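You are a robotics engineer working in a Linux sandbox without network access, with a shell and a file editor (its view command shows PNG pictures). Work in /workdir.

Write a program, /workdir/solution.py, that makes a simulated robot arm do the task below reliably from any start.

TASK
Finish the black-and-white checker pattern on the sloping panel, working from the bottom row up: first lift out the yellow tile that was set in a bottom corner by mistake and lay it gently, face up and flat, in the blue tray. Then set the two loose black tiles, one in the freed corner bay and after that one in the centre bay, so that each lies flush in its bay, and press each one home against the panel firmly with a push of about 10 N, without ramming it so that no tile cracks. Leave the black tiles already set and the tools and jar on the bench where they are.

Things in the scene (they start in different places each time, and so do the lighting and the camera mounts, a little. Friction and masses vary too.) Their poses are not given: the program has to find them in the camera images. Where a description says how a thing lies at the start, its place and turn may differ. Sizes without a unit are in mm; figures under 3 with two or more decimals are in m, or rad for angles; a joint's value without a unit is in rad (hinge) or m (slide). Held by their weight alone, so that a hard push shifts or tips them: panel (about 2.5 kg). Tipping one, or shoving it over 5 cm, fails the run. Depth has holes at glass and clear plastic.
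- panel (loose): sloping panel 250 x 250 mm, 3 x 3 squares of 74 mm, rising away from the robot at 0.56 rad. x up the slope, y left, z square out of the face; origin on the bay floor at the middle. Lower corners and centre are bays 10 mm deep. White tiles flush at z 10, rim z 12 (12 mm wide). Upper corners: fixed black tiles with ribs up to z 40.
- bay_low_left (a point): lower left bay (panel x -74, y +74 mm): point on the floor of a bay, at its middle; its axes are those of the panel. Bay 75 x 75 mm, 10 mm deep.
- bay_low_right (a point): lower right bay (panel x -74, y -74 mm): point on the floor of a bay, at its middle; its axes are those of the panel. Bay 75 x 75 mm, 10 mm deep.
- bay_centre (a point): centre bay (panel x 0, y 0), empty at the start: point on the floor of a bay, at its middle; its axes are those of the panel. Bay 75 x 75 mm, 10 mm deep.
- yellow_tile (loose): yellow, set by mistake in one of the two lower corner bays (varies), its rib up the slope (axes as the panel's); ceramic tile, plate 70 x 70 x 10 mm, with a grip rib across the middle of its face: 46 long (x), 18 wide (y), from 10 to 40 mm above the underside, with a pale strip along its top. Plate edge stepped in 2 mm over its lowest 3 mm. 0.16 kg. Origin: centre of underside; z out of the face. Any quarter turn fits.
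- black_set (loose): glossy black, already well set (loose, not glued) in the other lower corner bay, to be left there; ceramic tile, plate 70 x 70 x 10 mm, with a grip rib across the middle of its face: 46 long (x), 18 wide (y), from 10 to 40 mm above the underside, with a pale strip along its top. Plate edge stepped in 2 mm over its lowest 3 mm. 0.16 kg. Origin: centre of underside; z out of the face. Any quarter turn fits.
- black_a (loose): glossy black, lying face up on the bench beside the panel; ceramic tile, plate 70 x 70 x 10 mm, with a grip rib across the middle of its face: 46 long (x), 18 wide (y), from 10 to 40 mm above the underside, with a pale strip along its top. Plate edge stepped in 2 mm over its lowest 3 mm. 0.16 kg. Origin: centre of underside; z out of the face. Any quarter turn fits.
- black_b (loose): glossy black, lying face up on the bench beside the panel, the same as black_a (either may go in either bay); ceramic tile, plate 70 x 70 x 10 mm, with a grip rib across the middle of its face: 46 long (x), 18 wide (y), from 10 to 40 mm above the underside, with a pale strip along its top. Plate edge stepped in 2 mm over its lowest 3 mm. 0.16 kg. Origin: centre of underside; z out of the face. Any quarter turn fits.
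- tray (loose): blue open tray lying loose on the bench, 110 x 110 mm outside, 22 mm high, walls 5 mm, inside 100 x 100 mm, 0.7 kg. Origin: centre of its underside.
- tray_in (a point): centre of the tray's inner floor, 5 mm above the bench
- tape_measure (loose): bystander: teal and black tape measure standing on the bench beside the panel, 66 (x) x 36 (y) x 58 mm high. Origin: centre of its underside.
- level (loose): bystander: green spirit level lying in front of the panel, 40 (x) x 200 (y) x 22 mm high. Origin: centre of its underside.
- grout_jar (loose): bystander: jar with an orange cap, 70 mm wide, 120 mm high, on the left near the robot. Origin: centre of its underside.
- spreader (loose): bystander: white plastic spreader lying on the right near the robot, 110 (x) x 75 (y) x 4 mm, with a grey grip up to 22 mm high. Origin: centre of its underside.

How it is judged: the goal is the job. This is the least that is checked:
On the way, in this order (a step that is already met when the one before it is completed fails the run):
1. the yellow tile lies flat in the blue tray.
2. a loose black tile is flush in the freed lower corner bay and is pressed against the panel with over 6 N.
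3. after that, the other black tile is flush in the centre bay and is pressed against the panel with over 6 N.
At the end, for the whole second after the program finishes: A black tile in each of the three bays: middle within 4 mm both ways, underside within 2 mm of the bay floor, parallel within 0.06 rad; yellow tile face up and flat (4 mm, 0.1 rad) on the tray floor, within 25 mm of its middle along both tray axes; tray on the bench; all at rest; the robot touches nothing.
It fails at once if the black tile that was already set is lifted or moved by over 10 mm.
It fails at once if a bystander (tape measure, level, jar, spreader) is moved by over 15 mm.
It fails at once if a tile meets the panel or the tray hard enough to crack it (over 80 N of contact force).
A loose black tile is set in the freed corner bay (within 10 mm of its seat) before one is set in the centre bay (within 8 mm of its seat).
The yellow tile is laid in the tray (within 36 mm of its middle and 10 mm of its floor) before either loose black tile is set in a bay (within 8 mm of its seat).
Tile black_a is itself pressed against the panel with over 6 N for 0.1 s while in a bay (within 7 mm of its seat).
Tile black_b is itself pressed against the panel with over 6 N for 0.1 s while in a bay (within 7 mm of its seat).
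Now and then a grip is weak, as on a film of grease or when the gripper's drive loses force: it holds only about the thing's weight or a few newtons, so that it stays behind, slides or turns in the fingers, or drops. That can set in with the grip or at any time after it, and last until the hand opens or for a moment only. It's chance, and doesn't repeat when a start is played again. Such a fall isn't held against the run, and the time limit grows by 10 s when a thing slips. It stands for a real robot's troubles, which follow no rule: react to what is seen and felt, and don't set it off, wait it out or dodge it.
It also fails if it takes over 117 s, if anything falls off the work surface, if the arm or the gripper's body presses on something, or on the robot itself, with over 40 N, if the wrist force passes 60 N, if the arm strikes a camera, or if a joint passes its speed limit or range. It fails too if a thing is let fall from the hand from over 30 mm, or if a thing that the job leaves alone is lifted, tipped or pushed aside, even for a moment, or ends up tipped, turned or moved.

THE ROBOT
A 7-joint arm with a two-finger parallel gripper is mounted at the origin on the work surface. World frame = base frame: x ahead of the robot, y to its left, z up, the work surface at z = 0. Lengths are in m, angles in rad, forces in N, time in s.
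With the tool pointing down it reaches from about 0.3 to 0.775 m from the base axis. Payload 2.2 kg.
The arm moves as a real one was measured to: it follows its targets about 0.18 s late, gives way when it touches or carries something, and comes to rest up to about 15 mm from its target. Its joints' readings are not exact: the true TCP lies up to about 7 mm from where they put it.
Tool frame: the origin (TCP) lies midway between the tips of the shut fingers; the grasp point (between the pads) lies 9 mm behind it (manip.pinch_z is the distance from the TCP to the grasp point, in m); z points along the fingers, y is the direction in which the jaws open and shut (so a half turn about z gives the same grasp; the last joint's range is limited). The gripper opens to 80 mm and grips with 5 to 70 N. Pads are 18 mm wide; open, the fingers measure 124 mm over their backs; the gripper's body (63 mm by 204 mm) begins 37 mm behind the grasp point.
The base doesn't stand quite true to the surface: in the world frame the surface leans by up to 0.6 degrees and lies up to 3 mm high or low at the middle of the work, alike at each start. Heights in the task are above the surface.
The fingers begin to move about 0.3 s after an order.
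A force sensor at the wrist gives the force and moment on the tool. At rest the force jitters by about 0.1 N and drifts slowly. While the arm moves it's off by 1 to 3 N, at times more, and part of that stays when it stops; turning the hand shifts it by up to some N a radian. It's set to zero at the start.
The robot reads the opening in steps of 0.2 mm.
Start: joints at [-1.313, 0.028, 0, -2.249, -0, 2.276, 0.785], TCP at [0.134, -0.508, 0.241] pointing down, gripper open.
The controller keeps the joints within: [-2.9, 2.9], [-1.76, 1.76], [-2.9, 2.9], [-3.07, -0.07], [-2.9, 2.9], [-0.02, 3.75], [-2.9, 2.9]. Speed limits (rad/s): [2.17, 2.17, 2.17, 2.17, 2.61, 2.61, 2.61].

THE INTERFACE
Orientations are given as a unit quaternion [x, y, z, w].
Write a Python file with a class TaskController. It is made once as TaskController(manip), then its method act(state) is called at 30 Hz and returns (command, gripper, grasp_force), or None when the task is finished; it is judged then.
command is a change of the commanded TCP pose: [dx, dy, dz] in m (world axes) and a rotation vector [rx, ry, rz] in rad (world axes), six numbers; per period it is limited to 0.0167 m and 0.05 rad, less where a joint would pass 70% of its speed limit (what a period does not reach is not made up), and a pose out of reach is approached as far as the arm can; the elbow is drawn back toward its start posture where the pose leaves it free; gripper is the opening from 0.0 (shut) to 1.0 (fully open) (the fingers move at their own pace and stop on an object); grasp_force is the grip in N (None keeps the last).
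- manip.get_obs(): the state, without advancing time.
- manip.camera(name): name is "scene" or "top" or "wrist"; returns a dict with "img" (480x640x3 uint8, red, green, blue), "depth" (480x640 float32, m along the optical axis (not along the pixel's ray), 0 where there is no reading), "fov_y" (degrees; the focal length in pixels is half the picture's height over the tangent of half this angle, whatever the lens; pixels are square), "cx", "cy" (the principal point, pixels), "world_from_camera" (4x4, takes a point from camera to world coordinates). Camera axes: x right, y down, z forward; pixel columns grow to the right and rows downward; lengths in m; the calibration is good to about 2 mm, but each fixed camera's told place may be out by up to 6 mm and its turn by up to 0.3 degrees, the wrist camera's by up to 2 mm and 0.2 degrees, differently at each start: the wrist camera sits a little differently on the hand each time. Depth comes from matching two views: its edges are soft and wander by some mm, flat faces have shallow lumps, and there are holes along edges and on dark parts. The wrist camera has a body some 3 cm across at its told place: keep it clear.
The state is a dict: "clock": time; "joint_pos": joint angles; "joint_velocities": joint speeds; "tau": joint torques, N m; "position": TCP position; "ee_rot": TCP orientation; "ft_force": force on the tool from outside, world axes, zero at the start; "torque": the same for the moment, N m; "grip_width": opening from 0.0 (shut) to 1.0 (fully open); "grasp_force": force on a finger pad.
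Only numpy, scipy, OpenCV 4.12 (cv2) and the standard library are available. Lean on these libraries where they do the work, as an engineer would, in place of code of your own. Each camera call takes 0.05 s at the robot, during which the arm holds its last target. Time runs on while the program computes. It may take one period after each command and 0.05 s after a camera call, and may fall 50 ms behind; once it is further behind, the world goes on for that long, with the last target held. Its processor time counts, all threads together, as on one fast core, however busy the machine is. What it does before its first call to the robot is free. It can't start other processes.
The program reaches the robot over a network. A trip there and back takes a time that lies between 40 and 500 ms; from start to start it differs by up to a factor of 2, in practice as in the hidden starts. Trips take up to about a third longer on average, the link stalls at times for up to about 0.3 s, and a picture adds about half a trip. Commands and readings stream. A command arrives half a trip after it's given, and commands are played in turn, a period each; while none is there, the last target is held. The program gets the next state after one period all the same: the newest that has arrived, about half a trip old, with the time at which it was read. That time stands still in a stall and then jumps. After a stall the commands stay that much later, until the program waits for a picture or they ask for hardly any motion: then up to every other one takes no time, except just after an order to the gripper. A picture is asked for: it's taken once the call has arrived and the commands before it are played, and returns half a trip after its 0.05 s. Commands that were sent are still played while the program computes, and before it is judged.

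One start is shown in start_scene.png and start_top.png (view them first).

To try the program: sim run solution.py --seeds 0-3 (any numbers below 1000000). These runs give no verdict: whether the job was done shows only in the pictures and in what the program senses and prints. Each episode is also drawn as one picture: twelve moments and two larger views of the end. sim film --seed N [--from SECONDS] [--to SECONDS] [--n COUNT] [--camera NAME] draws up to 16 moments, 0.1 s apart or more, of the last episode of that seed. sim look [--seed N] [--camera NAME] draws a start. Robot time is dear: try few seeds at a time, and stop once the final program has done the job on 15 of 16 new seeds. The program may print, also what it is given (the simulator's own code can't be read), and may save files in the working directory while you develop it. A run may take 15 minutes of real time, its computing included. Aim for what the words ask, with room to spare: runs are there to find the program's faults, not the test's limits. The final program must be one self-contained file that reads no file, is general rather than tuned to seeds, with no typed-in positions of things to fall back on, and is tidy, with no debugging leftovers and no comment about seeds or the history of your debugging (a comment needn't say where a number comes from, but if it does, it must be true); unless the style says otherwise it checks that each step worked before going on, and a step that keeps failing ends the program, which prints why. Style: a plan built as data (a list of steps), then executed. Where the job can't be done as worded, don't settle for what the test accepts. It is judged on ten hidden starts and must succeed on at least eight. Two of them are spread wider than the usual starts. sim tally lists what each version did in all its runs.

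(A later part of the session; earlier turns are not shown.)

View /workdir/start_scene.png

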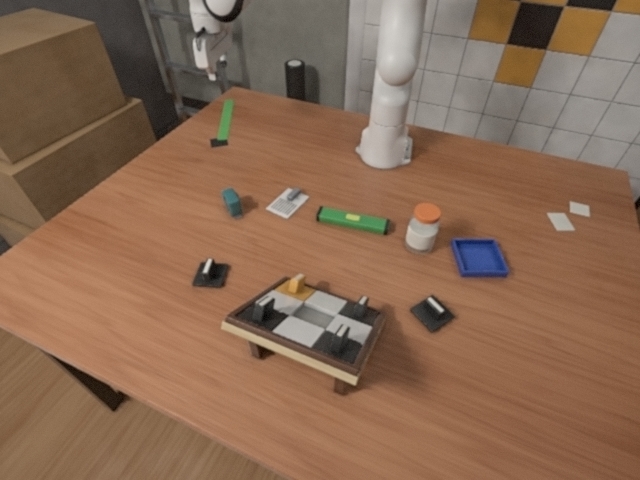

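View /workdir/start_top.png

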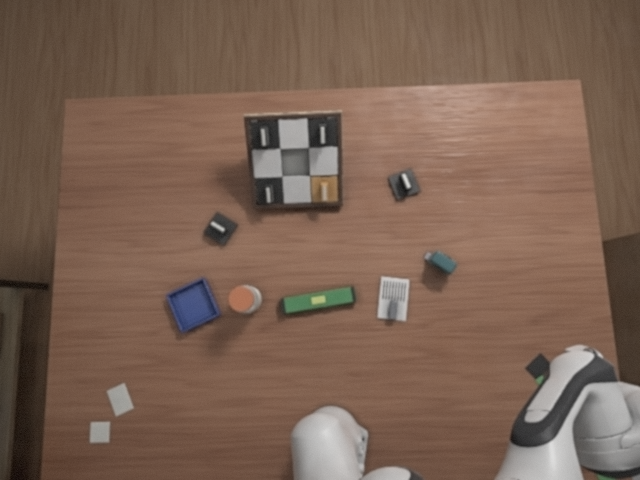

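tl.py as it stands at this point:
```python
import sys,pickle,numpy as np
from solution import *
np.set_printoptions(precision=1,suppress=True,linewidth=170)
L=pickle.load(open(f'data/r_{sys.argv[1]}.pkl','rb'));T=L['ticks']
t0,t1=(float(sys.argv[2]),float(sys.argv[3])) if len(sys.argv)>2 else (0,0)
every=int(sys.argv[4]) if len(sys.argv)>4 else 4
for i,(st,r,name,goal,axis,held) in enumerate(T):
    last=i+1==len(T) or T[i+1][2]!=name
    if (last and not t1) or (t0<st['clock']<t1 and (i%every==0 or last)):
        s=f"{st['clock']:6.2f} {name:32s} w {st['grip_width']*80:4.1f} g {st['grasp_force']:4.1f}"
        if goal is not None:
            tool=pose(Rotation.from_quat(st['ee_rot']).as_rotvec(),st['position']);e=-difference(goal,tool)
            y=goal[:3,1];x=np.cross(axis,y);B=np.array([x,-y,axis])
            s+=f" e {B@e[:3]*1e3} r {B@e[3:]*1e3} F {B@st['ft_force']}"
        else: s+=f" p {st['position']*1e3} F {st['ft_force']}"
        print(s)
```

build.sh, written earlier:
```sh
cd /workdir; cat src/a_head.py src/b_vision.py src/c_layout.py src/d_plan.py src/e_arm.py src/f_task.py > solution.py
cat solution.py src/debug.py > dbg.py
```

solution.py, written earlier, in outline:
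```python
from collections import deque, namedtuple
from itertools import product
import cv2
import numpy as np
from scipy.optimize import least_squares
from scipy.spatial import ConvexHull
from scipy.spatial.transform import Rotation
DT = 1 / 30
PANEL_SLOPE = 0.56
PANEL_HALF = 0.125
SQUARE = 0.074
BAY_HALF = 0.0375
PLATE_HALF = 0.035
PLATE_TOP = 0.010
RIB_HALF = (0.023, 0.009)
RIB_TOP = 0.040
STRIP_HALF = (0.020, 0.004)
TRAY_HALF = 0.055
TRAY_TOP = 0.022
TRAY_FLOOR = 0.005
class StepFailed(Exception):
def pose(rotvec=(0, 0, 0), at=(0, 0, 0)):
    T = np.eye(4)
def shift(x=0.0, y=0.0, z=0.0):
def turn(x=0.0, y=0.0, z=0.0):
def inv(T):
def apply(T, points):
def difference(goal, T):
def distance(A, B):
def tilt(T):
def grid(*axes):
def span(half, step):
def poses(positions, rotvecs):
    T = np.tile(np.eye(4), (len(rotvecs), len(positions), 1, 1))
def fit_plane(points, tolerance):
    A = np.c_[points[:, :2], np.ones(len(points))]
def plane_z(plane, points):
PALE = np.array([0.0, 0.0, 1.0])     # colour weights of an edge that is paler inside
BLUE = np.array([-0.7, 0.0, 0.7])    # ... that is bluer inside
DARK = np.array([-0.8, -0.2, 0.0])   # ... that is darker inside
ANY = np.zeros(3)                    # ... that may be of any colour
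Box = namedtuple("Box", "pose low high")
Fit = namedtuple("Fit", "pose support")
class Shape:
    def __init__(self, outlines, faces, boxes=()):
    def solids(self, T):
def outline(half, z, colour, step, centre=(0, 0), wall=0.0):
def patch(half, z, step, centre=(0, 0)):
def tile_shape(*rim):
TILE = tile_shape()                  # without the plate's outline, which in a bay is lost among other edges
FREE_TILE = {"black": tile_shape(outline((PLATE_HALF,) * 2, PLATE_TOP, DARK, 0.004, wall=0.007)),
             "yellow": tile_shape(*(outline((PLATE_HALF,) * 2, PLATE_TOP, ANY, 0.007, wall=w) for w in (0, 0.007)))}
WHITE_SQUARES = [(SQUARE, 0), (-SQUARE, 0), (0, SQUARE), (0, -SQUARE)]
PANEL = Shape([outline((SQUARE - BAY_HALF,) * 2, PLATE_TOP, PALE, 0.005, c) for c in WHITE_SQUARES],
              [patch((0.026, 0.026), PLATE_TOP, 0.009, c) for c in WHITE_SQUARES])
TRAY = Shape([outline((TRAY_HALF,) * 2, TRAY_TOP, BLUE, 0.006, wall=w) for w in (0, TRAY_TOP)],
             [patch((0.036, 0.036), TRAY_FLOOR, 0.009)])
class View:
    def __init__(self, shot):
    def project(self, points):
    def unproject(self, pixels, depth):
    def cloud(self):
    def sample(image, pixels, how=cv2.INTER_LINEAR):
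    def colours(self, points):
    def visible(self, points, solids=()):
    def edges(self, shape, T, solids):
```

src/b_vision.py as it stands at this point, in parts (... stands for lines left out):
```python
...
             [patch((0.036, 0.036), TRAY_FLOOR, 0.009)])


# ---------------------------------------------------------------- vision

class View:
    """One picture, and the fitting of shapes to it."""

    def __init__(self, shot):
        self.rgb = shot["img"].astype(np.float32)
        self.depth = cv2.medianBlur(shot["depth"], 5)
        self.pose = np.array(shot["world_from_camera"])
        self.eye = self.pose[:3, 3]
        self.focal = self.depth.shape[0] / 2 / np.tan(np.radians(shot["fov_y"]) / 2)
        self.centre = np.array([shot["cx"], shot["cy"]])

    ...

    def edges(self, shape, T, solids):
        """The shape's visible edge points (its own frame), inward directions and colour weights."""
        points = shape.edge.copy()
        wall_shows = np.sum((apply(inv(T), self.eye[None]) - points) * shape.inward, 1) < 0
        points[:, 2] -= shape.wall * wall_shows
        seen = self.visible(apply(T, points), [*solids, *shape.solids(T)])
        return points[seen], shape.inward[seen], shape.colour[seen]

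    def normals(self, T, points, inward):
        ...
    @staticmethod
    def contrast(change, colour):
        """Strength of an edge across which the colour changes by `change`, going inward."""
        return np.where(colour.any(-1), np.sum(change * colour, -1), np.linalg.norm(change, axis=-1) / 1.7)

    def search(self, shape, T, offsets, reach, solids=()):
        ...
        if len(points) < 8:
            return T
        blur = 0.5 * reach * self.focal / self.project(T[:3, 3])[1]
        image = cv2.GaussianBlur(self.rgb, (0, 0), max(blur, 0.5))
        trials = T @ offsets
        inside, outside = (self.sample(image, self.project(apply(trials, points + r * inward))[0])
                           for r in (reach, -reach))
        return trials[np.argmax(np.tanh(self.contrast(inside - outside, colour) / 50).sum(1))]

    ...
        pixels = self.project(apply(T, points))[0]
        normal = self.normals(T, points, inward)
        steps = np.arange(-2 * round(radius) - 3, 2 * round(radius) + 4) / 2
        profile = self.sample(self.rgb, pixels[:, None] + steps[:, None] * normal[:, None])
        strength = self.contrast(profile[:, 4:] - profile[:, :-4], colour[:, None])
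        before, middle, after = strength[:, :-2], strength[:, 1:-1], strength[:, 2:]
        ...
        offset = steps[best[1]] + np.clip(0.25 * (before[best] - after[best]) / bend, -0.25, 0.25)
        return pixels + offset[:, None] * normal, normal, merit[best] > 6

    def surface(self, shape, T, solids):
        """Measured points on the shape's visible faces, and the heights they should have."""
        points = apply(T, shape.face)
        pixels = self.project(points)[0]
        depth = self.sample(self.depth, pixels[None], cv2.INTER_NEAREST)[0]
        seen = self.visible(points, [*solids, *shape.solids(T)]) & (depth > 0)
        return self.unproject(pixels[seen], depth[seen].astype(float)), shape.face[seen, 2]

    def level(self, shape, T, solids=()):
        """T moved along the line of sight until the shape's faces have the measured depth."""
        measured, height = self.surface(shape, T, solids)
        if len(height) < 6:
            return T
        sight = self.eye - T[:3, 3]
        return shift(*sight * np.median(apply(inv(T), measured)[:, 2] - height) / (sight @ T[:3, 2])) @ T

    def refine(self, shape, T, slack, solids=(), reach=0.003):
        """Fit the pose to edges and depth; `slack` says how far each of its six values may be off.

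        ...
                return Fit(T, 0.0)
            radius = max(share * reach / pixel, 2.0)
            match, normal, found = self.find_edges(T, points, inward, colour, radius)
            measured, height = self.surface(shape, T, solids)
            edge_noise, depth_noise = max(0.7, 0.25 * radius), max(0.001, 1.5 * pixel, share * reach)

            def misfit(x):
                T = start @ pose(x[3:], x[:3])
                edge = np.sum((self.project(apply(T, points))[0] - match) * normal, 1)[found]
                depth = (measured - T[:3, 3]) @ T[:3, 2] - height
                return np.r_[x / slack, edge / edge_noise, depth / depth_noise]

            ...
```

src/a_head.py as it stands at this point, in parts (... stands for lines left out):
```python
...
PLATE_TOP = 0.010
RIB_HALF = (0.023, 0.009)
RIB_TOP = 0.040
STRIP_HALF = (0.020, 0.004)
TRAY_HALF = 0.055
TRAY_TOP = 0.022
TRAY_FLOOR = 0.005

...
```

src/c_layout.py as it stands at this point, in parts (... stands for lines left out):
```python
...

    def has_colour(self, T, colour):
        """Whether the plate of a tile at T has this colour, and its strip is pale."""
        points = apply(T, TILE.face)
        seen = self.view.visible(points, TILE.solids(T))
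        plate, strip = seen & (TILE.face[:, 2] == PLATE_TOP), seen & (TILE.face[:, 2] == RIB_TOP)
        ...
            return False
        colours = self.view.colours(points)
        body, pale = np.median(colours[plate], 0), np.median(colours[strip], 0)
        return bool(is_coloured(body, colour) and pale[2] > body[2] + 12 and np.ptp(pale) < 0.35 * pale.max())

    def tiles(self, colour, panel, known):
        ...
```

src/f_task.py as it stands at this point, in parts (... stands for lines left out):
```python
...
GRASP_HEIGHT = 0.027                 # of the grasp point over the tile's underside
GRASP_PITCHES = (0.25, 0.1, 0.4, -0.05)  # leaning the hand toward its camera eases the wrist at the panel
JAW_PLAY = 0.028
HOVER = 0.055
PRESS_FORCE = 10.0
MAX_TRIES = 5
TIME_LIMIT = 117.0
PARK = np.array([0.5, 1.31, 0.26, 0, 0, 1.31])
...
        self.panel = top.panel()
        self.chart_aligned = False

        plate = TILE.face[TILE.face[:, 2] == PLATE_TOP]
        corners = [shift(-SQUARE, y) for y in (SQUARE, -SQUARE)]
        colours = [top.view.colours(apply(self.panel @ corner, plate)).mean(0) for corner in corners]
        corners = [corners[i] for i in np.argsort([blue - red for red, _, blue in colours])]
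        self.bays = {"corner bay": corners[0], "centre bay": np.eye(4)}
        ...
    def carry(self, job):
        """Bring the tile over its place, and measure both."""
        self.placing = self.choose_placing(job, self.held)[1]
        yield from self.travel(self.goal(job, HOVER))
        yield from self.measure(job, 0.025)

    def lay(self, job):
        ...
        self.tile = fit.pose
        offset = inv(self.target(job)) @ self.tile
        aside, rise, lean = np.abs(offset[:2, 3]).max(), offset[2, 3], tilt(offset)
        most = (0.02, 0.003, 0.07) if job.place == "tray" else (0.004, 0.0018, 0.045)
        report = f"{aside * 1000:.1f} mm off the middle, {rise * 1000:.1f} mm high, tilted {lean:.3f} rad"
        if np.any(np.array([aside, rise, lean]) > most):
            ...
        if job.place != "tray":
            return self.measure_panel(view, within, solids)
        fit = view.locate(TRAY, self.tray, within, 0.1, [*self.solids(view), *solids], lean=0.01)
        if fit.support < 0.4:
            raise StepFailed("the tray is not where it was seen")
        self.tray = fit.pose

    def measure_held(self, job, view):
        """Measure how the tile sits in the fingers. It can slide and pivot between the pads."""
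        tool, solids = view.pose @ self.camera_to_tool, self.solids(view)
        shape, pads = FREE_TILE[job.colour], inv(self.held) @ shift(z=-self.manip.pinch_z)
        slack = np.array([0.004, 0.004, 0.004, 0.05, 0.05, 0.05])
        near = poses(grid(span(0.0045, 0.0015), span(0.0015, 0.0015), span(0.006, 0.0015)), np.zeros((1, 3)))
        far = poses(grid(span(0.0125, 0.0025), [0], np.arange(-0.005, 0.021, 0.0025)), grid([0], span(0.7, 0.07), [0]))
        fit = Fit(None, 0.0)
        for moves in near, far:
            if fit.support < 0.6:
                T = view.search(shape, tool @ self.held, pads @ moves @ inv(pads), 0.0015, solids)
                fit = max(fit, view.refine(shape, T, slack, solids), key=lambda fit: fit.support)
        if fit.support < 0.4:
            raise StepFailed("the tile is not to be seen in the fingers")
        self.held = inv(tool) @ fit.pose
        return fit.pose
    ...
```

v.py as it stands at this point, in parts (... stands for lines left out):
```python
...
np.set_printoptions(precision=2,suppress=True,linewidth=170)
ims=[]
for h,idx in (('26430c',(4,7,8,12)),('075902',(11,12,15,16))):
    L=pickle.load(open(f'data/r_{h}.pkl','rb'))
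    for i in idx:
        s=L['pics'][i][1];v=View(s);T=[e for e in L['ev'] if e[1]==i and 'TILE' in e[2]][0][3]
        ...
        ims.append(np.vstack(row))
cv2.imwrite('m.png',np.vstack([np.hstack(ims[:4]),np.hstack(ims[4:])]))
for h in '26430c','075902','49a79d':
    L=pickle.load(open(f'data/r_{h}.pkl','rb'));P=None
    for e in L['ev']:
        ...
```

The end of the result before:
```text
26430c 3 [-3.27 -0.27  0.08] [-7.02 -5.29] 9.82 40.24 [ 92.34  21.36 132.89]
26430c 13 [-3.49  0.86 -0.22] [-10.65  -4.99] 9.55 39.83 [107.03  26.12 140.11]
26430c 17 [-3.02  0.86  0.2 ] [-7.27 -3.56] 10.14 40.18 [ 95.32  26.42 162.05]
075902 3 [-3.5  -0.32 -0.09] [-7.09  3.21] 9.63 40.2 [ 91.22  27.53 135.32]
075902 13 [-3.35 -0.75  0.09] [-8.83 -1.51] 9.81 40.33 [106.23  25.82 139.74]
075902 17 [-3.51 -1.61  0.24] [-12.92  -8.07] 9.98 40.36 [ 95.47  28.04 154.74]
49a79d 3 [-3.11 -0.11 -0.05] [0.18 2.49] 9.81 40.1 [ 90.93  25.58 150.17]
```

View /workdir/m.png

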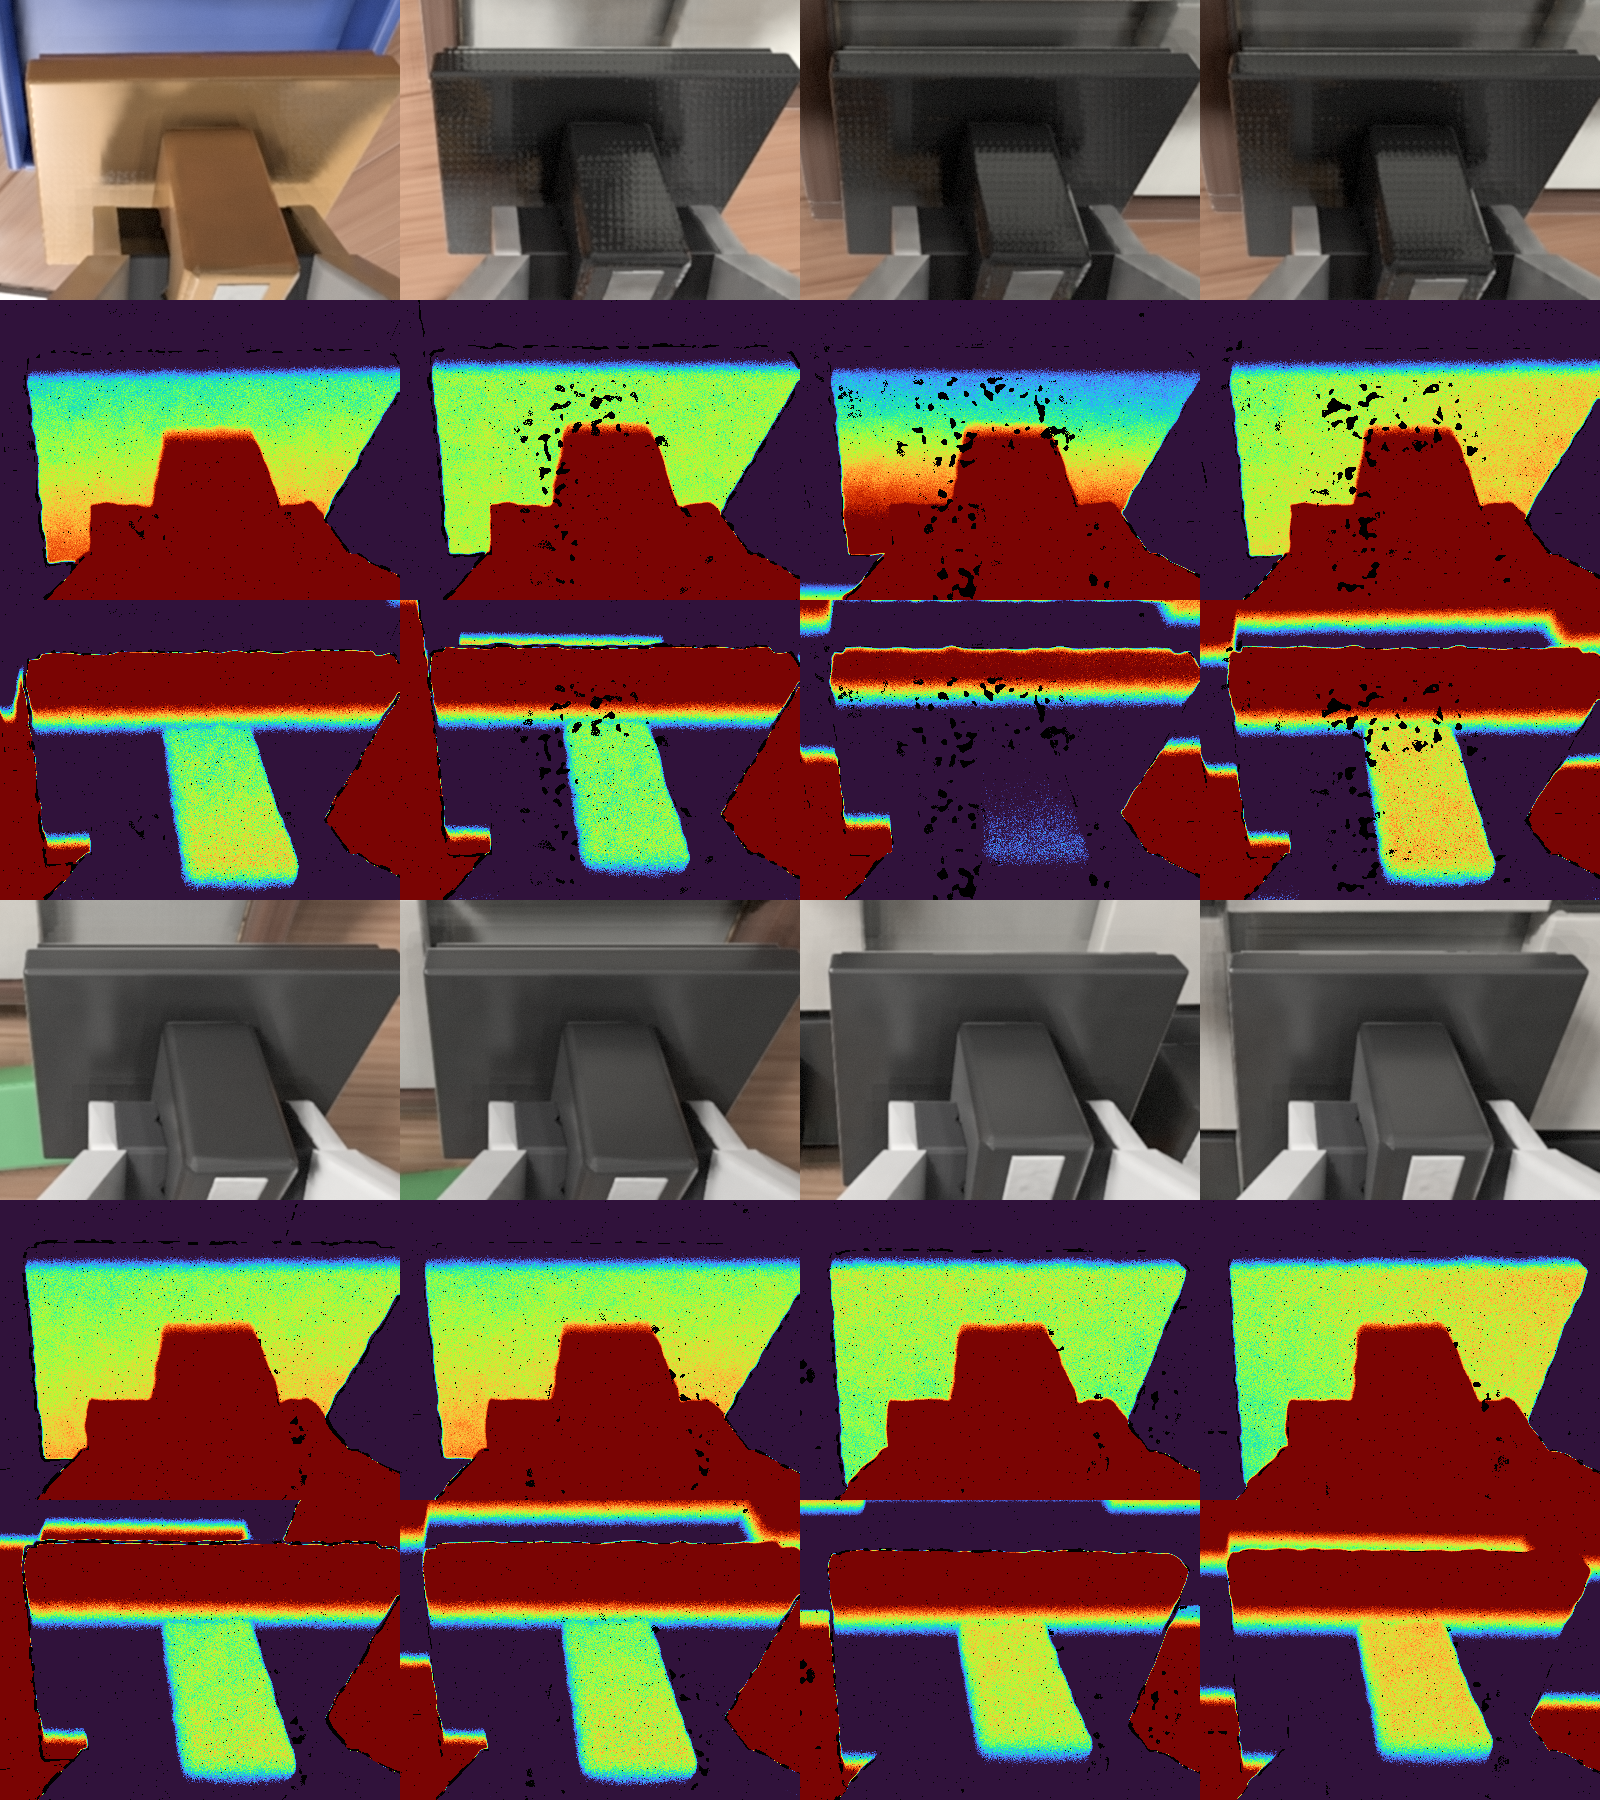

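```bash
cd /workdir; cat > sub.py <<'E'
def sub(f,*pairs):
    s=open('/workdir/src/'+f).read()
    for a,b in pairs:
        assert a in s,(f,a)
        s=s.replace(a,b)
    open('/workdir/src/'+f,'w').write(s)
def between(f,a,b,new):
    s=open('/workdir/src/'+f).read();i=s.index(a);j=s.index(b,i) if b else len(s)
    open('/workdir/src/'+f,'w').write(s[:i]+new+s[j:])
E
python - <<'E'
from sub import *
between('b_vision.py','PALE =','# ---------------------------------------------------------------- vision','''# How an edge shows, going inward, as weights on a picture's channels (red, green, blue, blueness).
PALE = np.array([0.0, 0.0, 1.0, 0.0])
DARK = np.array([-0.8, -0.2, 0.0, 0.0])
BLUE = np.array([0.0, 0.0, 0.0, 1.0])
ANY = np.zeros(4)

Box = namedtuple("Box", "pose low high")
Fit = namedtuple("Fit", "pose support")


class Shape:
    """What a camera sees of a thing: points of its outlines and of its faces, and its solid boxes."""

    def __init__(self, outlines, tops, sides=(), boxes=()):
        self.edge, self.inward, self.colour = (np.concatenate(part) for part in zip(*outlines))
        faces = [(points, (0, 0, 1)) for points in tops] + list(sides)
        self.face = np.concatenate([points for points, _ in faces])
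        self.normal = np.concatenate([np.tile(normal, (len(points), 1)) for points, normal in faces])
        self.boxes = boxes

    def solids(self, T):
        return [Box(T, np.array(low), np.array(high)) for low, high in self.boxes]


def outline(half, z, colour, step, centre=(0, 0), below=((0, 0), (0, 0))):
    """Points round a rectangle, each with two more corners of the side wall (inset, drop) below it."""
    points, inward = [], []
    for axis, side in product((0, 1), (-1, 1)):
        length, into = half[1 - axis], -side * np.eye(3)[axis]
        for along in span(max(length - 0.003, 0.7 * length), min(step, length / 4)):
            p = np.array([along, along, z])
            p[axis] = side * half[axis]
            points.append([p + inset * into + (*centre, -drop) for inset, drop in ((0, 0), *below)])
            inward.append(into)
    return np.array(points), np.array(inward), np.tile(colour, (len(points), 1))


def patch(half, z, step, centre=(0, 0)):
    return grid(span(half[0], step) + centre[0], span(half[1], step) + centre[1], [z])


def tile_shape(*rim):
    heights = np.linspace(0.018, 0.034, 6)
    sides = [(grid([s * RIB_HALF[0]], span(0.004, 0.002), heights), (s, 0, 0)) for s in (-1, 1)]
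    sides += [(grid(span(0.016, 0.008), [s * RIB_HALF[1]], heights), (0, s, 0)) for s in (-1, 1)]
    boxes = [((-PLATE_HALF, -PLATE_HALF, 0.003), (PLATE_HALF, PLATE_HALF, PLATE_TOP)),
             ((-RIB_HALF[0], -RIB_HALF[1], 0.003), (*RIB_HALF, RIB_TOP))]
    return Shape([outline(STRIP_HALF, STRIP_TOP, PALE, 0.002), *rim], [PLATE, STRIP], sides, boxes)


PLATE = np.vstack([patch((0.028, 0.005), PLATE_TOP, 0.005, (0, y)) for y in (-0.024, 0.024)])
STRIP = patch((0.016, 0.001), STRIP_TOP, 0.002)
PLATE_WALL = ((0, 0.007), (0.002, 0.010))
TILE = tile_shape()                  # without the plate's outline, which in a bay is lost among other edges
FREE_TILE = {colour: tile_shape(outline((PLATE_HALF,) * 2, PLATE_TOP, edge, 0.004, below=PLATE_WALL))
             for colour, edge in (("black", DARK), ("yellow", ANY))}
WHITE_SQUARES = [(SQUARE, 0), (-SQUARE, 0), (0, SQUARE), (0, -SQUARE)]
PANEL = Shape([outline((SQUARE - BAY_HALF,) * 2, PLATE_TOP, PALE, 0.005, c) for c in WHITE_SQUARES],
              [patch((0.026, 0.026), PLATE_TOP, 0.009, c) for c in WHITE_SQUARES])
TRAY = Shape([outline((TRAY_HALF,) * 2, TRAY_TOP, BLUE, 0.004, below=((0, TRAY_TOP),) * 2)],
             [patch((0.03, 0.03), TRAY_FLOOR, 0.008)])


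''')
sub('a_head.py',("STRIP_HALF = (0.020, 0.004)\n","STRIP_HALF = (0.020, 0.004)\nSTRIP_TOP = 0.0403\n"))
sub('b_vision.py',
('''        self.rgb = shot["img"].astype(np.float32)
''','''        self.rgb = shot["img"].astype(np.float32)
        red, green, blue = cv2.split(self.rgb)
        blueness = np.clip(400 * (blue - red) / (blue + red + 10), -60, 60)
        self.channels = cv2.merge([red, green, blue, blueness])
'''),
("cv2.GaussianBlur(self.rgb,","cv2.GaussianBlur(self.channels,"),("profile = self.sample(self.rgb,","profile = self.sample(self.channels,"),
("np.linalg.norm(change, axis=-1) / 1.7","np.linalg.norm(change[..., :3], axis=-1) / 1.7"),
('''        points = shape.edge.copy()
        wall_shows = np.sum((apply(inv(T), self.eye[None]) - points) * shape.inward, 1) < 0
        points[:, 2] -= shape.wall * wall_shows
''','''        rays = shape.edge - apply(inv(T), self.eye[None])
        outermost = np.argmax(np.sum(rays * shape.inward[:, None], -1) / rays[..., 2], axis=1)
        points = shape.edge[np.arange(len(rays)), outermost]
'''),
("[*solids, *shape.solids(T)])\n        return points[seen]","[*solids, *shape.solids(T)])\n        return points[seen]"),
('''depth = (measured - T[:3, 3]) @ T[:3, 2] - height''','''depth = np.sum((apply(inv(T), measured) - face) * facing, 1)'''),
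('''            measured, height = self.surface(shape, T, solids)
            edge_noise, depth_noise = max(0.7, 0.25 * radius), max(0.001, 1.5 * pixel, share * reach)''','''            measured, face, facing = self.surface(shape, T, solids)
            edge_noise = max(0.7, 0.0002 / pixel, 0.25 * radius)
            depth_noise = max(1.5 * pixel, 0.7 * share * reach)'''),
)
between('b_vision.py','    def surface(','    def refine(','''    def faces(self, shape, T, solids):
        """The shape's visible face points and their normals. Side faces only show truly from close by."""
        toward = apply(inv(T), self.eye[None]) - shape.face
        reach = np.linalg.norm(toward, axis=1)
        seen = (np.sum(toward * shape.normal, 1) > 0.35 * reach) & ((shape.normal[:, 2] == 1) | (reach < 0.3))
        seen &= self.visible(apply(T, shape.face), [*solids, *shape.solids(T)])
        return shape.face[seen], shape.normal[seen]

    def search_depth(self, shape, T, offsets, solids):
        """The pose T @ offset whose faces match the depth best."""
        trials = T @ offsets
        pixels, depth = self.project(apply(trials, np.vstack([T[:3, 3] * 0, self.faces(shape, T, solids)[0]])))
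        miss = self.sample(self.depth, pixels, cv2.INTER_NEAREST) - depth
        return trials[np.argmax(np.sum(1 / (1 + (miss / 0.002) ** 2), axis=1))]

    def surface(self, shape, T, solids):
        """World points measured where the shape's faces should be, with those face points and normals."""
        face, facing = self.faces(shape, T, solids)
        if not len(face):
            return face, face, facing
        pixels = self.project(apply(T, face))[0]
        depth = self.sample(self.depth, pixels[None], cv2.INTER_NEAREST)[0].astype(float)
        return self.unproject(pixels, depth)[depth > 0], face[depth > 0], facing[depth > 0]

    def level(self, shape, T, solids=()):
        """T moved along the line of sight until the shape's upper faces have the measured depth."""
        measured, face, facing = self.surface(shape, T, solids)
        rise = (apply(inv(T), measured) - face)[facing[:, 2] == 1, 2]
        if len(rise) < 6:
            return T
        sight = self.eye - T[:3, 3]
        return shift(*sight * np.median(rise) / (sight @ T[:3, 2])) @ T

''')
sub('b_vision.py',('''        trials = T @ offsets
        pixels, depth = self.project(apply(trials, np.vstack([T[:3, 3] * 0, self.faces(shape, T, solids)[0]])))
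''','''        face = self.faces(shape, T, solids)[0]
        if not len(face):
            return T
        trials = T @ offsets
        pixels, depth = self.project(apply(trials, face))
'''))
between('c_layout.py','        points = apply(T, TILE.face)','        return bool(is_col','''        parts = [apply(T, part) for part in (PLATE, STRIP)]
        parts = [points[self.view.visible(points, TILE.solids(T))] for points in parts]
        if min(map(len, parts)) < 15:
            return False
        body, pale = (np.median(self.view.colours(points), 0) for points in parts)
''')
sub('f_task.py',("        plate = TILE.face[TILE.face[:, 2] == PLATE_TOP]\n",""),("self.panel @ corner, plate)","self.panel @ corner, PLATE)"),
('''        yield from self.travel(self.goal(job, HOVER))
''','''        over = self.goal(job, HOVER)
        if job.place == "tray":
            over = shift(*over[:3, 0] * (TRAY_VIEW, TRAY_VIEW, 0) * (0.4 + np.sin(tilt(over)))) @ over
        yield from self.travel(over)
'''),("HOVER = 0.055\n","HOVER = 0.055\nTRAY_VIEW = 0.04                     # scales how far the hand hovers ahead, to have the tray's rim in view\n"),
("(0.004, 0.0018, 0.045)","(0.0045, 0.0018, 0.045)"))
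between('f_task.py','        shape, pads = FREE','        if fit.support < 0.4:\n            raise StepFailed("the tile is not to be seen in the f','''        shape, pads = FREE_TILE[job.colour], inv(self.held) @ shift(z=-self.manip.pinch_z)
        jaw = np.abs(self.held[1, :3])
        slack = np.r_[0.006 - 0.004 * jaw, 0.006 + 0.06 * jaw]
        near = poses(grid(span(0.006, 0.0015), [0], span(0.006, 0.0015)), grid([0], span(0.06, 0.06), [0]))
        far = poses(grid(span(0.015, 0.0025), [0], np.arange(-0.005, 0.021, 0.0025)), grid([0], span(0.7, 0.07), [0]))
        fit = Fit(tool @ self.held, 0.0)
        for moves in near, far, near:
            if fit.support < 0.6:
                T = view.search_depth(shape, fit.pose, pads @ moves @ inv(pads), solids)
                fit = max(fit, view.refine(shape, T, slack, solids, reach=0.002), key=lambda fit: fit.support)
''')
sub('f_task.py',("for moves in near, far, near:","for moves in near, far:"),("view.search_depth(shape, fit.pose,","view.search_depth(shape, tool @ self.held,"))
E
sh build.sh
cat > rev.py <<'E'
# re-run wrist fits on logged pictures
import pickle,sys,time
from solution import *
np.set_printoptions(precision=1,suppress=True,linewidth=170)
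class M: pinch_z=.0088
for h in sys.argv[1:]:
    L=pickle.load(open(f'data/r_{h}.pkl','rb'));T=L['ticks'];c=TaskController(M());c.arm=Arm(c.manip,T[0][0])
    c.camera_to_tool=inv(L['pics'][0][1]['world_from_camera'])@c.arm.tool;c.set_tiles=[];nom=None
    for i,(n,s,k) in list(enumerate(L['pics']))[3:]:
        if n!='wrist': continue
        v=View(s);ev=[e for e in L['ev'] if e[1]==i];c.arm.read(T[k-1][0]);name=T[k-1][2];c.panel=np.eye(4);sol=c.solids(v);t=time.time();out=f'{h} #{i} {name[:12]:12s}'
        col='yellow' if any('yellow' in e[2] for e in ev) else 'black'
        if 'measure' in name:
            if name.startswith('carry'): nom=T[k-1][5]
            c.held=nom;
            try: tp=c.measure_held(Job(col,''),v)
            except StepFailed as e: print(out,e);continue
            o=inv(nom)@c.held;out+=f' held {difference(o,np.eye(4))*1e3} {v.refine(FREE_TILE[col],tp,np.ones(6)*.003,sol,.002).support:.2f}';sol=sol+TILE.solids(tp)
        else:
            for e in ev:
                if 'TILE' in e[2]: te=e
            if name.startswith('check'): sol=sol+TILE.solids(te[3])
        P=None
        for e in ev:
            if e[2] in('PANEL','TRAY'):
                P=v.locate(eval(e[2]),e[3]@shift(.008,-.006,.003),.025,.1,sol,.02);out+=f' {e[2]} {P.support:.2f} d {(inv(e[3])@P.pose)[:3,3]*1e3}'
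        if 'measure' not in name:
            f=v.locate(eval(te[2].replace('SUNK_','')),te[3]@shift(.012,-.01,-.004)@turn(z=.08),.025,.2,c.solids(v),.1);out+=f' tile {f.support:.2f}'
            o=inv(P.pose if P else te[3])@f.pose;out+=f' {(o[:3,3]-np.round(o[:3,3]/.074)*.074)*1e3} {o[2,:2]*1e3}'
        print(out,'%.2fs'%(time.time()-t))
E
OMP_NUM_THREADS=1 python rev.py 26430c 075902; OMP_NUM_THREADS=1 python off.py data/start{0,1,2,3,4,5,6,7,8,9,10,11}.pkl | grep survey; python tl.py 075902 42.7 51 3
```

```text
26430c #3 grasp.look.w PANEL 1.00 d [-0.1 -0.1 -0.1] tile 0.98 [-2.8 -0.2 -0.2] [-0.2 -5.8] 0.20s
26430c #4 carry.measur held [-1.2  0.4  0.2 10.1 -0.2  6. ] 0.83 TRAY 0.87 d [-0.  -6.8  0.1] 0.13s
26430c #5 check.look.w TRAY 0.89 d [-0.   0.4  0.1] tile 0.85 [-0.7  6.9  6. ] [0.1 2.5] 0.13s
26430c #6 grasp.look.w tile 0.73 [0.2 0.1 0. ] [  2.2 -10.8] 0.08s
26430c #7 carry.measur held [-2.7 -0.4 -2.1 -8.2 14.9  5.9] 0.87 PANEL 0.96 d [-0.  -0.  -0.1] 0.14s
26430c #8 press_home.m held [-2.8 -0.7 -2.  -9.  20.7  4.5] 0.79 0.08s
26430c #9 find.search. tile 0.74 [ 0.4 -0.  -0.1] [ 3.7 -2.8] 0.09s
26430c #10 grasp.look.w tile 0.79 [ 0.3 -0.  -0.1] [ 5.1 -8.9] 0.14s
26430c #11 carry.measur held [ -1.4  -0.5  -0.4 -12.9  10.7   8. ] 0.88 PANEL 1.00 d [0.  0.  0.1] 0.18s
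26430c #12 press_home.m held [ -1.5  -0.8  -0.5 -14.3  11.9   8.4] 0.84 PANEL 0.93 d [-0.2 -0.  -0.5] 0.20s
26430c #13 check.look.w PANEL 0.95 d [ 0.  -0.   0.1] tile 0.88 [-3.   0.9 -0.3] [-3.2 -1.6] 0.13s
26430c #14 grasp.look.w tile 0.94 [-0.2  0.  -0.1] [-4.2 -0.4] 0.07s
26430c #15 carry.measur held [-3.2 -0.2  1.8 -4.9 41.7 10.6] 0.85 PANEL 0.93 d [0.1 0.  0.1] 0.20s
26430c #16 press_home.m held [-3.4  0.6  2.1  5.4 49.9  1.8] 0.93 PANEL 0.77 d [ 0.2 -0.   0.2] 0.15s
26430c #17 check.look.w PANEL 1.00 d [ 0.  -0.   0.1] tile 1.00 [-2.6  0.9  0. ] [-2.4 -1.7] 0.14s
075902 #3 grasp.look.w PANEL 1.00 d [ 0.1 -0.1  0.2] tile 1.00 [-2.9 -0.2 -0.1] [-0.3  1.7] 0.16s
075902 #4 carry.measur held [-1.6  0.7 -1.6  3.5  0.7  0.8] 0.89 TRAY 1.00 d [18.4  0.   0.2] 0.15s
075902 #5 check.look.w TRAY 1.00 d [8.2 0.  0.2] tile 0.96 [-19.9  -2.6  14.3] [-276.    -0.6] 0.16s
075902 #6 find.search. tile 0.78 [-1.4 -0.  -0.1] [-9.4 -1.5] 0.08s
075902 #7 grasp.look.w tile 0.92 [-0.3 -0.   0. ] [-8.1 -2.2] 0.08s
075902 #8 carry.measur held [-0.8  0.7 -0.5  0.5 16.7  1.2] 0.87 TRAY 0.88 d [0.2 0.2 0.4] 0.14s
075902 #9 check.look.w TRAY 1.00 d [-0.1  0.   0.2] tile 1.00 [ 1.4 -0.8  5.6] [0.3 4.7] 0.14s
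075902 #10 grasp.look.w tile 0.77 [ 0.  -0.1 -0.2] [ 1.8 -4.2] 0.08s
075902 #11 carry.measur held [ 0.4  0.4  0.2 -2.7 10.5  2. ] 0.89 PANEL 1.00 d [ 0.  -0.   0.1] 0.15s
075902 #12 press_home.m held [ 0.4  0.5  0.2 -3.  12.9  3.7] 0.89 PANEL 0.97 d [0.1 0.  0.2] 0.18s
075902 #13 check.look.w PANEL 1.00 d [ 0. -0.  0.] tile 1.00 [-3.1 -0.6 -0.1] [-6.9  1.6] 0.16s
075902 #14 grasp.look.w tile 0.76 [-0.1  0.  -0.1] [-3.9  0.3] 0.10s
075902 #15 carry.measur held [-1.6  0.2  0.6 -6.  35.3  4. ] 0.76 PANEL 0.88 d [0.  0.1 0.2] 0.19s
075902 #16 press_home.m held [-2.   0.5  0.8 -3.4 46.  -2.4] 0.76 PANEL 0.91 d [0.1 0.  0.2] 0.17s
075902 #17 check.look.w PANEL 0.99 d [0. 0. 0.] tile 0.97 [-3.  -1.4  0. ] [-4.5 -3.9] 0.15s
data/start0.pkl survey 2.22 [0.513 0.063] 0.074 [ 0.422 -0.409] [array([ 0.578, -0.383]), array([0.375, 0.423])]
data/start1.pkl survey 2.18 [0.52  0.114] -0.074 [0.68  0.222] [array([ 0.548, -0.381]), array([0.534, 0.412])]
data/start2.pkl survey 1.85 [0.699 0.066] -0.074 [0.418 0.245] [array([ 0.555, -0.303]), array([ 0.572, -0.423])]
data/start3.pkl survey 1.18 [ 0.571 -0.027] -0.074 [0.494 0.262] [array([ 0.388, -0.324]), array([0.651, 0.218])]
data/start4.pkl survey 2.54 [ 0.707 -0.028] 0.074 [ 0.524 -0.366] [array([ 0.606, -0.25 ]), array([0.481, 0.288])]
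data/start5.pkl survey 2.35 [0.499 0.125] -0.074 [0.6 0.4] [array([ 0.479, -0.329]), array([0.38 , 0.376])]
data/start6.pkl survey 1.33 [ 0.673 -0.026] -0.074 [0.536 0.226] [array([0.387, 0.292]), array([ 0.349, -0.371])]
data/start7.pkl survey 1.42 [0.611 0.114] 0.074 [0.543 0.355] [array([0.399, 0.227]), array([ 0.683, -0.209])]
data/start8.pkl survey 2.22 [ 0.589 -0.024] 0.074 [ 0.392 -0.414] [array([0.379, 0.338]), array([ 0.608, -0.301])]
data/start9.pkl survey 0.88 [ 0.645 -0.068] 0.074 [ 0.341 -0.354] [array([ 0.511, -0.364]), array([0.559, 0.353])]
data/start10.pkl survey 1.07 [ 0.549 -0.06 ] 0.074 [ 0.535 -0.403] [array([0.443, 0.433]), array([ 0.674, -0.217])]
data/start11.pkl survey 1.22 [ 0.679 -0.079] 0.074 [0.555 0.395] [array([ 0.515, -0.324]), array([0.337, 0.316])]
 43.15 press_home.approach              w 17.5 g 40.0 e [ 4.2 -2.6 49.9] r [ 18.8 -11.7  -8.9] F [-2.6  0.2 -1.3]
 43.26 press_home.approach              w 17.5 g 40.0 e [ 4.2 -2.6 49.9] r [ 18.9 -11.7  -9.2] F [-2.6  0.2 -1.1]
 43.35 press_home.approach              w 17.5 g 40.0 e [ 4.2 -2.6 49.9] r [ 18.9 -11.8  -9.3] F [-2.7  0.1 -1. ]
 43.43 press_home.approach              w 17.5 g 40.0 e [ 4.3 -2.4 49.7] r [ 19.  -12.4  -8.7] F [-2.6 -0.4 -0.8]
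 43.55 press_home.approach              w 17.5 g 40.0 e [ 3.9 -0.6 47.3] r [ 19.4 -13.5  -3.6] F [-2.6  0.  -0.9]
 43.65 press_home.approach              w 17.5 g 40.0 e [ 2.9  1.4 43.3] r [ 19.6 -12.7   3.1] F [-2.2 -0.6 -0.9]
 43.76 press_home.approach              w 17.5 g 40.0 e [ 1.7  2.6 37.6] r [ 18.7 -10.6   9.4] F [-2.6  0.4 -0.4]
 43.86 press_home.approach              w 17.5 g 40.0 e [ 0.6  2.8 32. ] r [17.1 -8.2 13.5] F [-2.6  0.2 -0.9]
 43.96 press_home.approach              w 17.5 g 40.0 e [-0.1  2.3 26.4] r [15.3 -5.8 16.1] F [-2.6 -0.3 -0.9]
 44.05 press_home.approach              w 17.5 g 40.0 e [-0.6  1.4 21.5] r [13.6 -3.8 17.3] F [-2.7 -0.  -1.2]
 44.16 press_home.approach              w 17.5 g 40.0 e [-0.9  0.3 16.5] r [12.  -2.  17.7] F [-2.5  0.2 -1.1]
 44.26 press_home.approach              w 17.5 g 40.0 e [-0.8 -0.6 12.7] r [10.6 -1.2 16.5] F [-2.4 -0.1 -1.1]
 44.35 press_home.approach              w 17.5 g 40.0 e [-0.6 -1.   9.8] r [ 9.3 -1.1 14. ] F [-2.3  0.5 -1.5]
 44.46 press_home.approach              w 17.5 g 40.0 e [-0.3 -1.1  7. ] r [ 8.  -1.3 10.1] F [-2.7 -0.1 -0.7]
 44.49 press_home.approach              w 17.5 g 40.0 e [-0.1 -1.   6.2] r [ 7.6 -1.5  8.8] F [-2.6  0.1 -1.1]
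 44.55 press_home.measure.look.wait     w 17.5 g 40.0 p [ 487.6 -103.8   78.2] F [-2.   0.1 -2.3]
 44.65 press_home.measure.look.wait     w 17.5 g 40.0 p [ 488.7 -103.4   76.8] F [-1.3 -0.1 -2.3]
 44.75 press_home.measure.look.wait     w 17.5 g 40.0 p [ 489.6 -103.    75.7] F [-1.3 -0.1 -2.2]
 45.27 press_home.approach              w 17.5 g 40.0 e [0.9 0.4 5.8] r [-5.6 -5.9 -8.4] F [-2.7 -0.  -1.3]
 45.37 press_home.approach              w 17.5 g 40.0 e [0.9 0.4 5.7] r [-5.5 -5.9 -8.7] F [-2.7  0.  -1.2]
 45.48 press_home.approach              w 17.5 g 40.0 e [0.9 0.4 5.7] r [-5.4 -6.  -8.8] F [-2.8  0.1 -1.1]
 45.57 press_home.approach              w 17.5 g 40.0 e [0.9 0.7 5.5] r [-4.6 -5.8 -8.6] F [-2.8 -0.1 -1.1]
 45.67 press_home.push                  w 17.5 g 40.0 e [ 0.8  0.7 20.6] r [-3.  -4.9 -6.6] F [-2.7 -0.1 -0.8]
 45.77 press_home.push                  w 17.5 g 40.0 e [ 0.5  0.6 19.5] r [-2.  -3.7 -4.8] F [-2.2 -0.2 -1. ]
 45.86 press_home.push                  w 17.5 g 40.0 e [ 0.3  0.4 18.3] r [-1.5 -2.7 -3.3] F [-2.4 -0.  -0.9]
 45.96 press_home.push                  w 17.5 g 40.0 e [ 0.   0.2 17. ] r [-1.1 -1.7 -2.1] F [-2.6 -0.1 -1.1]
 46.07 press_home.push                  w 17.5 g 40.0 e [-0.1  0.  15.7] r [-0.9 -1.  -1.3] F [-2.7 -0.  -0.9]
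 46.17 press_home.push                  w 17.5 g 40.0 e [-0.1 -0.1 14.5] r [-0.7 -0.6 -0.9] F [-2.8  0.  -1.1]
 46.27 press_home.push                  w 17.5 g 40.0 e [-0.1 -0.1 13.4] r [-0.6 -0.4 -0.6] F [-2.6  0.  -1. ]
 46.38 press_home.push                  w 17.5 g 40.0 e [-0.  -0.1 12.3] r [-0.4 -0.3 -0.5] F [-2.3  0.3 -1.1]
 46.47 press_home.push                  w 17.5 g 40.0 e [ 0.  -0.1 11.2] r [-0.3 -0.2 -0.4] F [-2.1 -0.2 -1.2]
 46.58 press_home.push                  w 17.5 g 40.0 e [ 0.  -0.1  9.9] r [-0.1 -0.1 -0.3] F [-2.7 -0.1 -1.3]
 46.67 press_home.push                  w 17.5 g 40.0 e [ 0.  -0.1  8.7] r [-0.1 -0.1 -0.3] F [-2.2 -0.2 -1.1]
 46.77 press_home.push                  w 17.5 g 40.0 e [ 0.  -0.   7.6] r [-0.1  0.  -0.2] F [-2.1  0.  -0.7]
 46.88 press_home.push                  w 17.5 g 40.0 e [ 0.  -0.   6.3] r [-0.1  0.1 -0.2] F [-2.3 -0.1 -1. ]
 46.98 press_home.push                  w 17.5 g 40.0 e [-0.  -0.1  5.1] r [-0.1  0.1 -0.2] F [-2.5 -0.  -1. ]
 47.07 press_home.push                  w 17.5 g 40.0 e [-0.  -0.1  4.1] r [-0.1  0.2 -0.2] F [-2.3  0.  -1.3]
 47.16 press_home.push                  w 17.5 g 40.0 e [-0.  -0.1  3. ] r [-0.1  0.2 -0.2] F [-2.3  0.  -1.3]
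 47.27 press_home.push                  w 17.5 g 40.0 e [-0.  -0.1  1.7] r [-0.1  0.2 -0.1] F [-2.4 -0.2 -1. ]
 47.38 press_home.push                  w 17.5 g 40.0 e [-0.  -0.1  0.4] r [-0.2  0.2 -0.2] F [-3.3 -0.6  0.8]
 47.45 press_home.push                  w 17.5 g 40.0 e [-0.2 -0.2 -0.1] r [-0.1  0.5 -0.1] F [-2.7  0.4  0.7]
 47.57 press_home.push                  w 17.5 g 40.0 e [-0.3 -0.2 -0.7] r [0.2 0.8 0. ] F [-3.2 -0.1  0.6]
 47.67 press_home.push                  w 17.5 g 40.0 e [-0.4 -0.2 -1. ] r [0.3 0.9 0.1] F [-3.2  0.1  3.9]
 47.77 press_home.push                  w 17.5 g 40.0 e [-0.3 -0.2 -1.1] r [0.5 0.9 0.1] F [-3.1 -0.   4.6]
 47.84 press_home.push                  w 17.5 g 40.0 e [-0.3 -0.2 -1.1] r [0.6 1.  0. ] F [-3.2 -0.   4.4]
 47.98 press_home.push                  w 17.5 g 40.0 e [-0.1 -0.2 -1.3] r [ 0.5  0.8 -0.2] F [-3.1  0.2  4.5]
 48.07 press_home.push                  w 17.5 g 40.0 e [ 0.3 -0.1 -1.7] r [ 0.4  0.3 -0.2] F [-2.9  0.1  4.7]
 48.17 press_home.push                  w 17.5 g 40.0 e [ 0.7 -0.1 -2.2] r [ 0.2 -0.4 -0.1] F [-2.7  0.3  5.1]
 48.27 press_home.push                  w 17.5 g 40.0 e [ 1.2 -0.1 -2.8] r [ 0.  -1.1  0.1] F [-2.2  0.3  5.1]
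 48.38 press_home.push                  w 17.5 g 40.0 e [ 1.4 -0.1 -3.1] r [-0.1 -1.3  0.1] F [-2.8  1.1  8.8]
 48.47 press_home.push                  w 17.5 g 40.0 e [ 1.4 -0.1 -3.1] r [-0.1 -1.3  0.1] F [-2.9  1.2  9.8]
 48.56 press_home.push                  w 17.5 g 40.0 e [ 1.4 -0.1 -3.1] r [-0.2 -1.2  0.1] F [-3.3  1.3 10.3]
 48.66 press_home.push                  w 17.5 g 40.0 e [ 1.4 -0.1 -3.1] r [-0.2 -1.1  0.1] F [-3.3  1.4 11.1]
 48.74 press_home.push                  w 17.5 g 40.0 e [ 1.4 -0.1 -3.1] r [-0.2 -1.1  0.1] F [-3.7  1.4 11.8]
 48.86 release.let_go.unload            w 17.5 g 40.0 p [ 505.  -102.5   53.5] F [-9.9  1.3  8.2]
 48.98 release.let_go.unload            w 17.5 g 40.0 p [ 505.  -102.5   53.5] F [-10.1   1.6   8.5]
 49.07 release.let_go.unload            w 17.5 g 40.0 p [ 505.  -102.5   53.5] F [-10.7   1.5   9. ]
 49.11 release.let_go.unload            w 17.5 g 40.0 p [ 505.  -102.5   53.5] F [-10.8   1.8   9.1]
 49.17 release.let_go.open.wait         w 17.5 g 40.0 p [ 505.  -102.5   53.5] F [-10.8   1.8   8.9]
 49.27 release.let_go.open.wait         w 17.5 g 40.0 p [ 505.1 -102.6   53.6] F [-9.8  2.   6.2]
 49.36 release.let_go.open.wait         w 19.2 g  0.0 p [ 505.2 -102.6   53.7] F [-1.9  0.7 -0.5]
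 49.46 release.let_go.open.wait         w 27.4 g  0.0 p [ 505.6 -103.3   54.7] F [-1.6  0.4  0.1]
 49.50 release.let_go.open.wait         w 31.5 g  0.0 p [ 505.9 -103.7   55.3] F [-1.6  0.3 -0.3]
 49.58 release.let_go.glide             w 38.8 g  0.0 p [ 506.2 -104.3   56.2] F [-1.2 -0.4 -0.3]
 49.67 release.let_go.glide             w 45.1 g  0.0 p [ 506.5 -104.7   56.8] F [-1.4 -0.1 -0.3]
 49.77 release.let_go.glide             w 45.8 g  0.0 p [ 506.6 -104.7   56.9] F [-1.3 -0.1 -0.2]
 49.87 release.let_go.glide             w 46.1 g  0.0 p [ 506.7 -104.6   57.1] F [-1.7 -0.2 -0.8]
 49.96 release.let_go.glide             w 46.1 g  0.0 p [ 507.1 -104.8   58.9] F [-0.9 -0.4 -1.5]
 50.08 release.let_go.glide             w 46.1 g  0.0 p [ 504.7 -105.    64.4] F [-1.8 -0.3 -0.6]
 50.17 release.let_go.glide             w 46.1 g  0.0 p [ 501.7 -105.1   70.3] F [-0.9 -0.3 -0.7]
 50.27 release.let_go.glide             w 46.1 g  0.0 p [ 497.4 -105.3   78.3] F [-1.8 -0.3 -0.9]
 50.37 release.let_go.glide             w 46.1 g  0.0 p [ 493.  -105.6   85.8] F [-1.9  0.4 -0.6]
 50.43 release.let_go.glide             w 46.1 g  0.0 p [ 489.7 -105.9   91.7] F [-1.9 -0.2 -0.1]
 50.48 check.look.wait                  w 46.1 g  0.0 p [ 487.5 -106.    95.2] F [-2.  -0.2  0.5]
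 50.55 check.look.wait                  w 46.1 g  0.0 p [ 483.9 -106.2  101.3] F [-1.7 -0.  -0.1]
 50.67 check.look.wait                  w 46.1 g  0.0 p [ 478.7 -106.2  109.1] F [-1.2  0.2 -0.4]
 50.69 check.look.wait                  w 46.1 g  0.0 p [ 478.1 -106.2  109.9] F [-1.7  0.2 -0.5]
```

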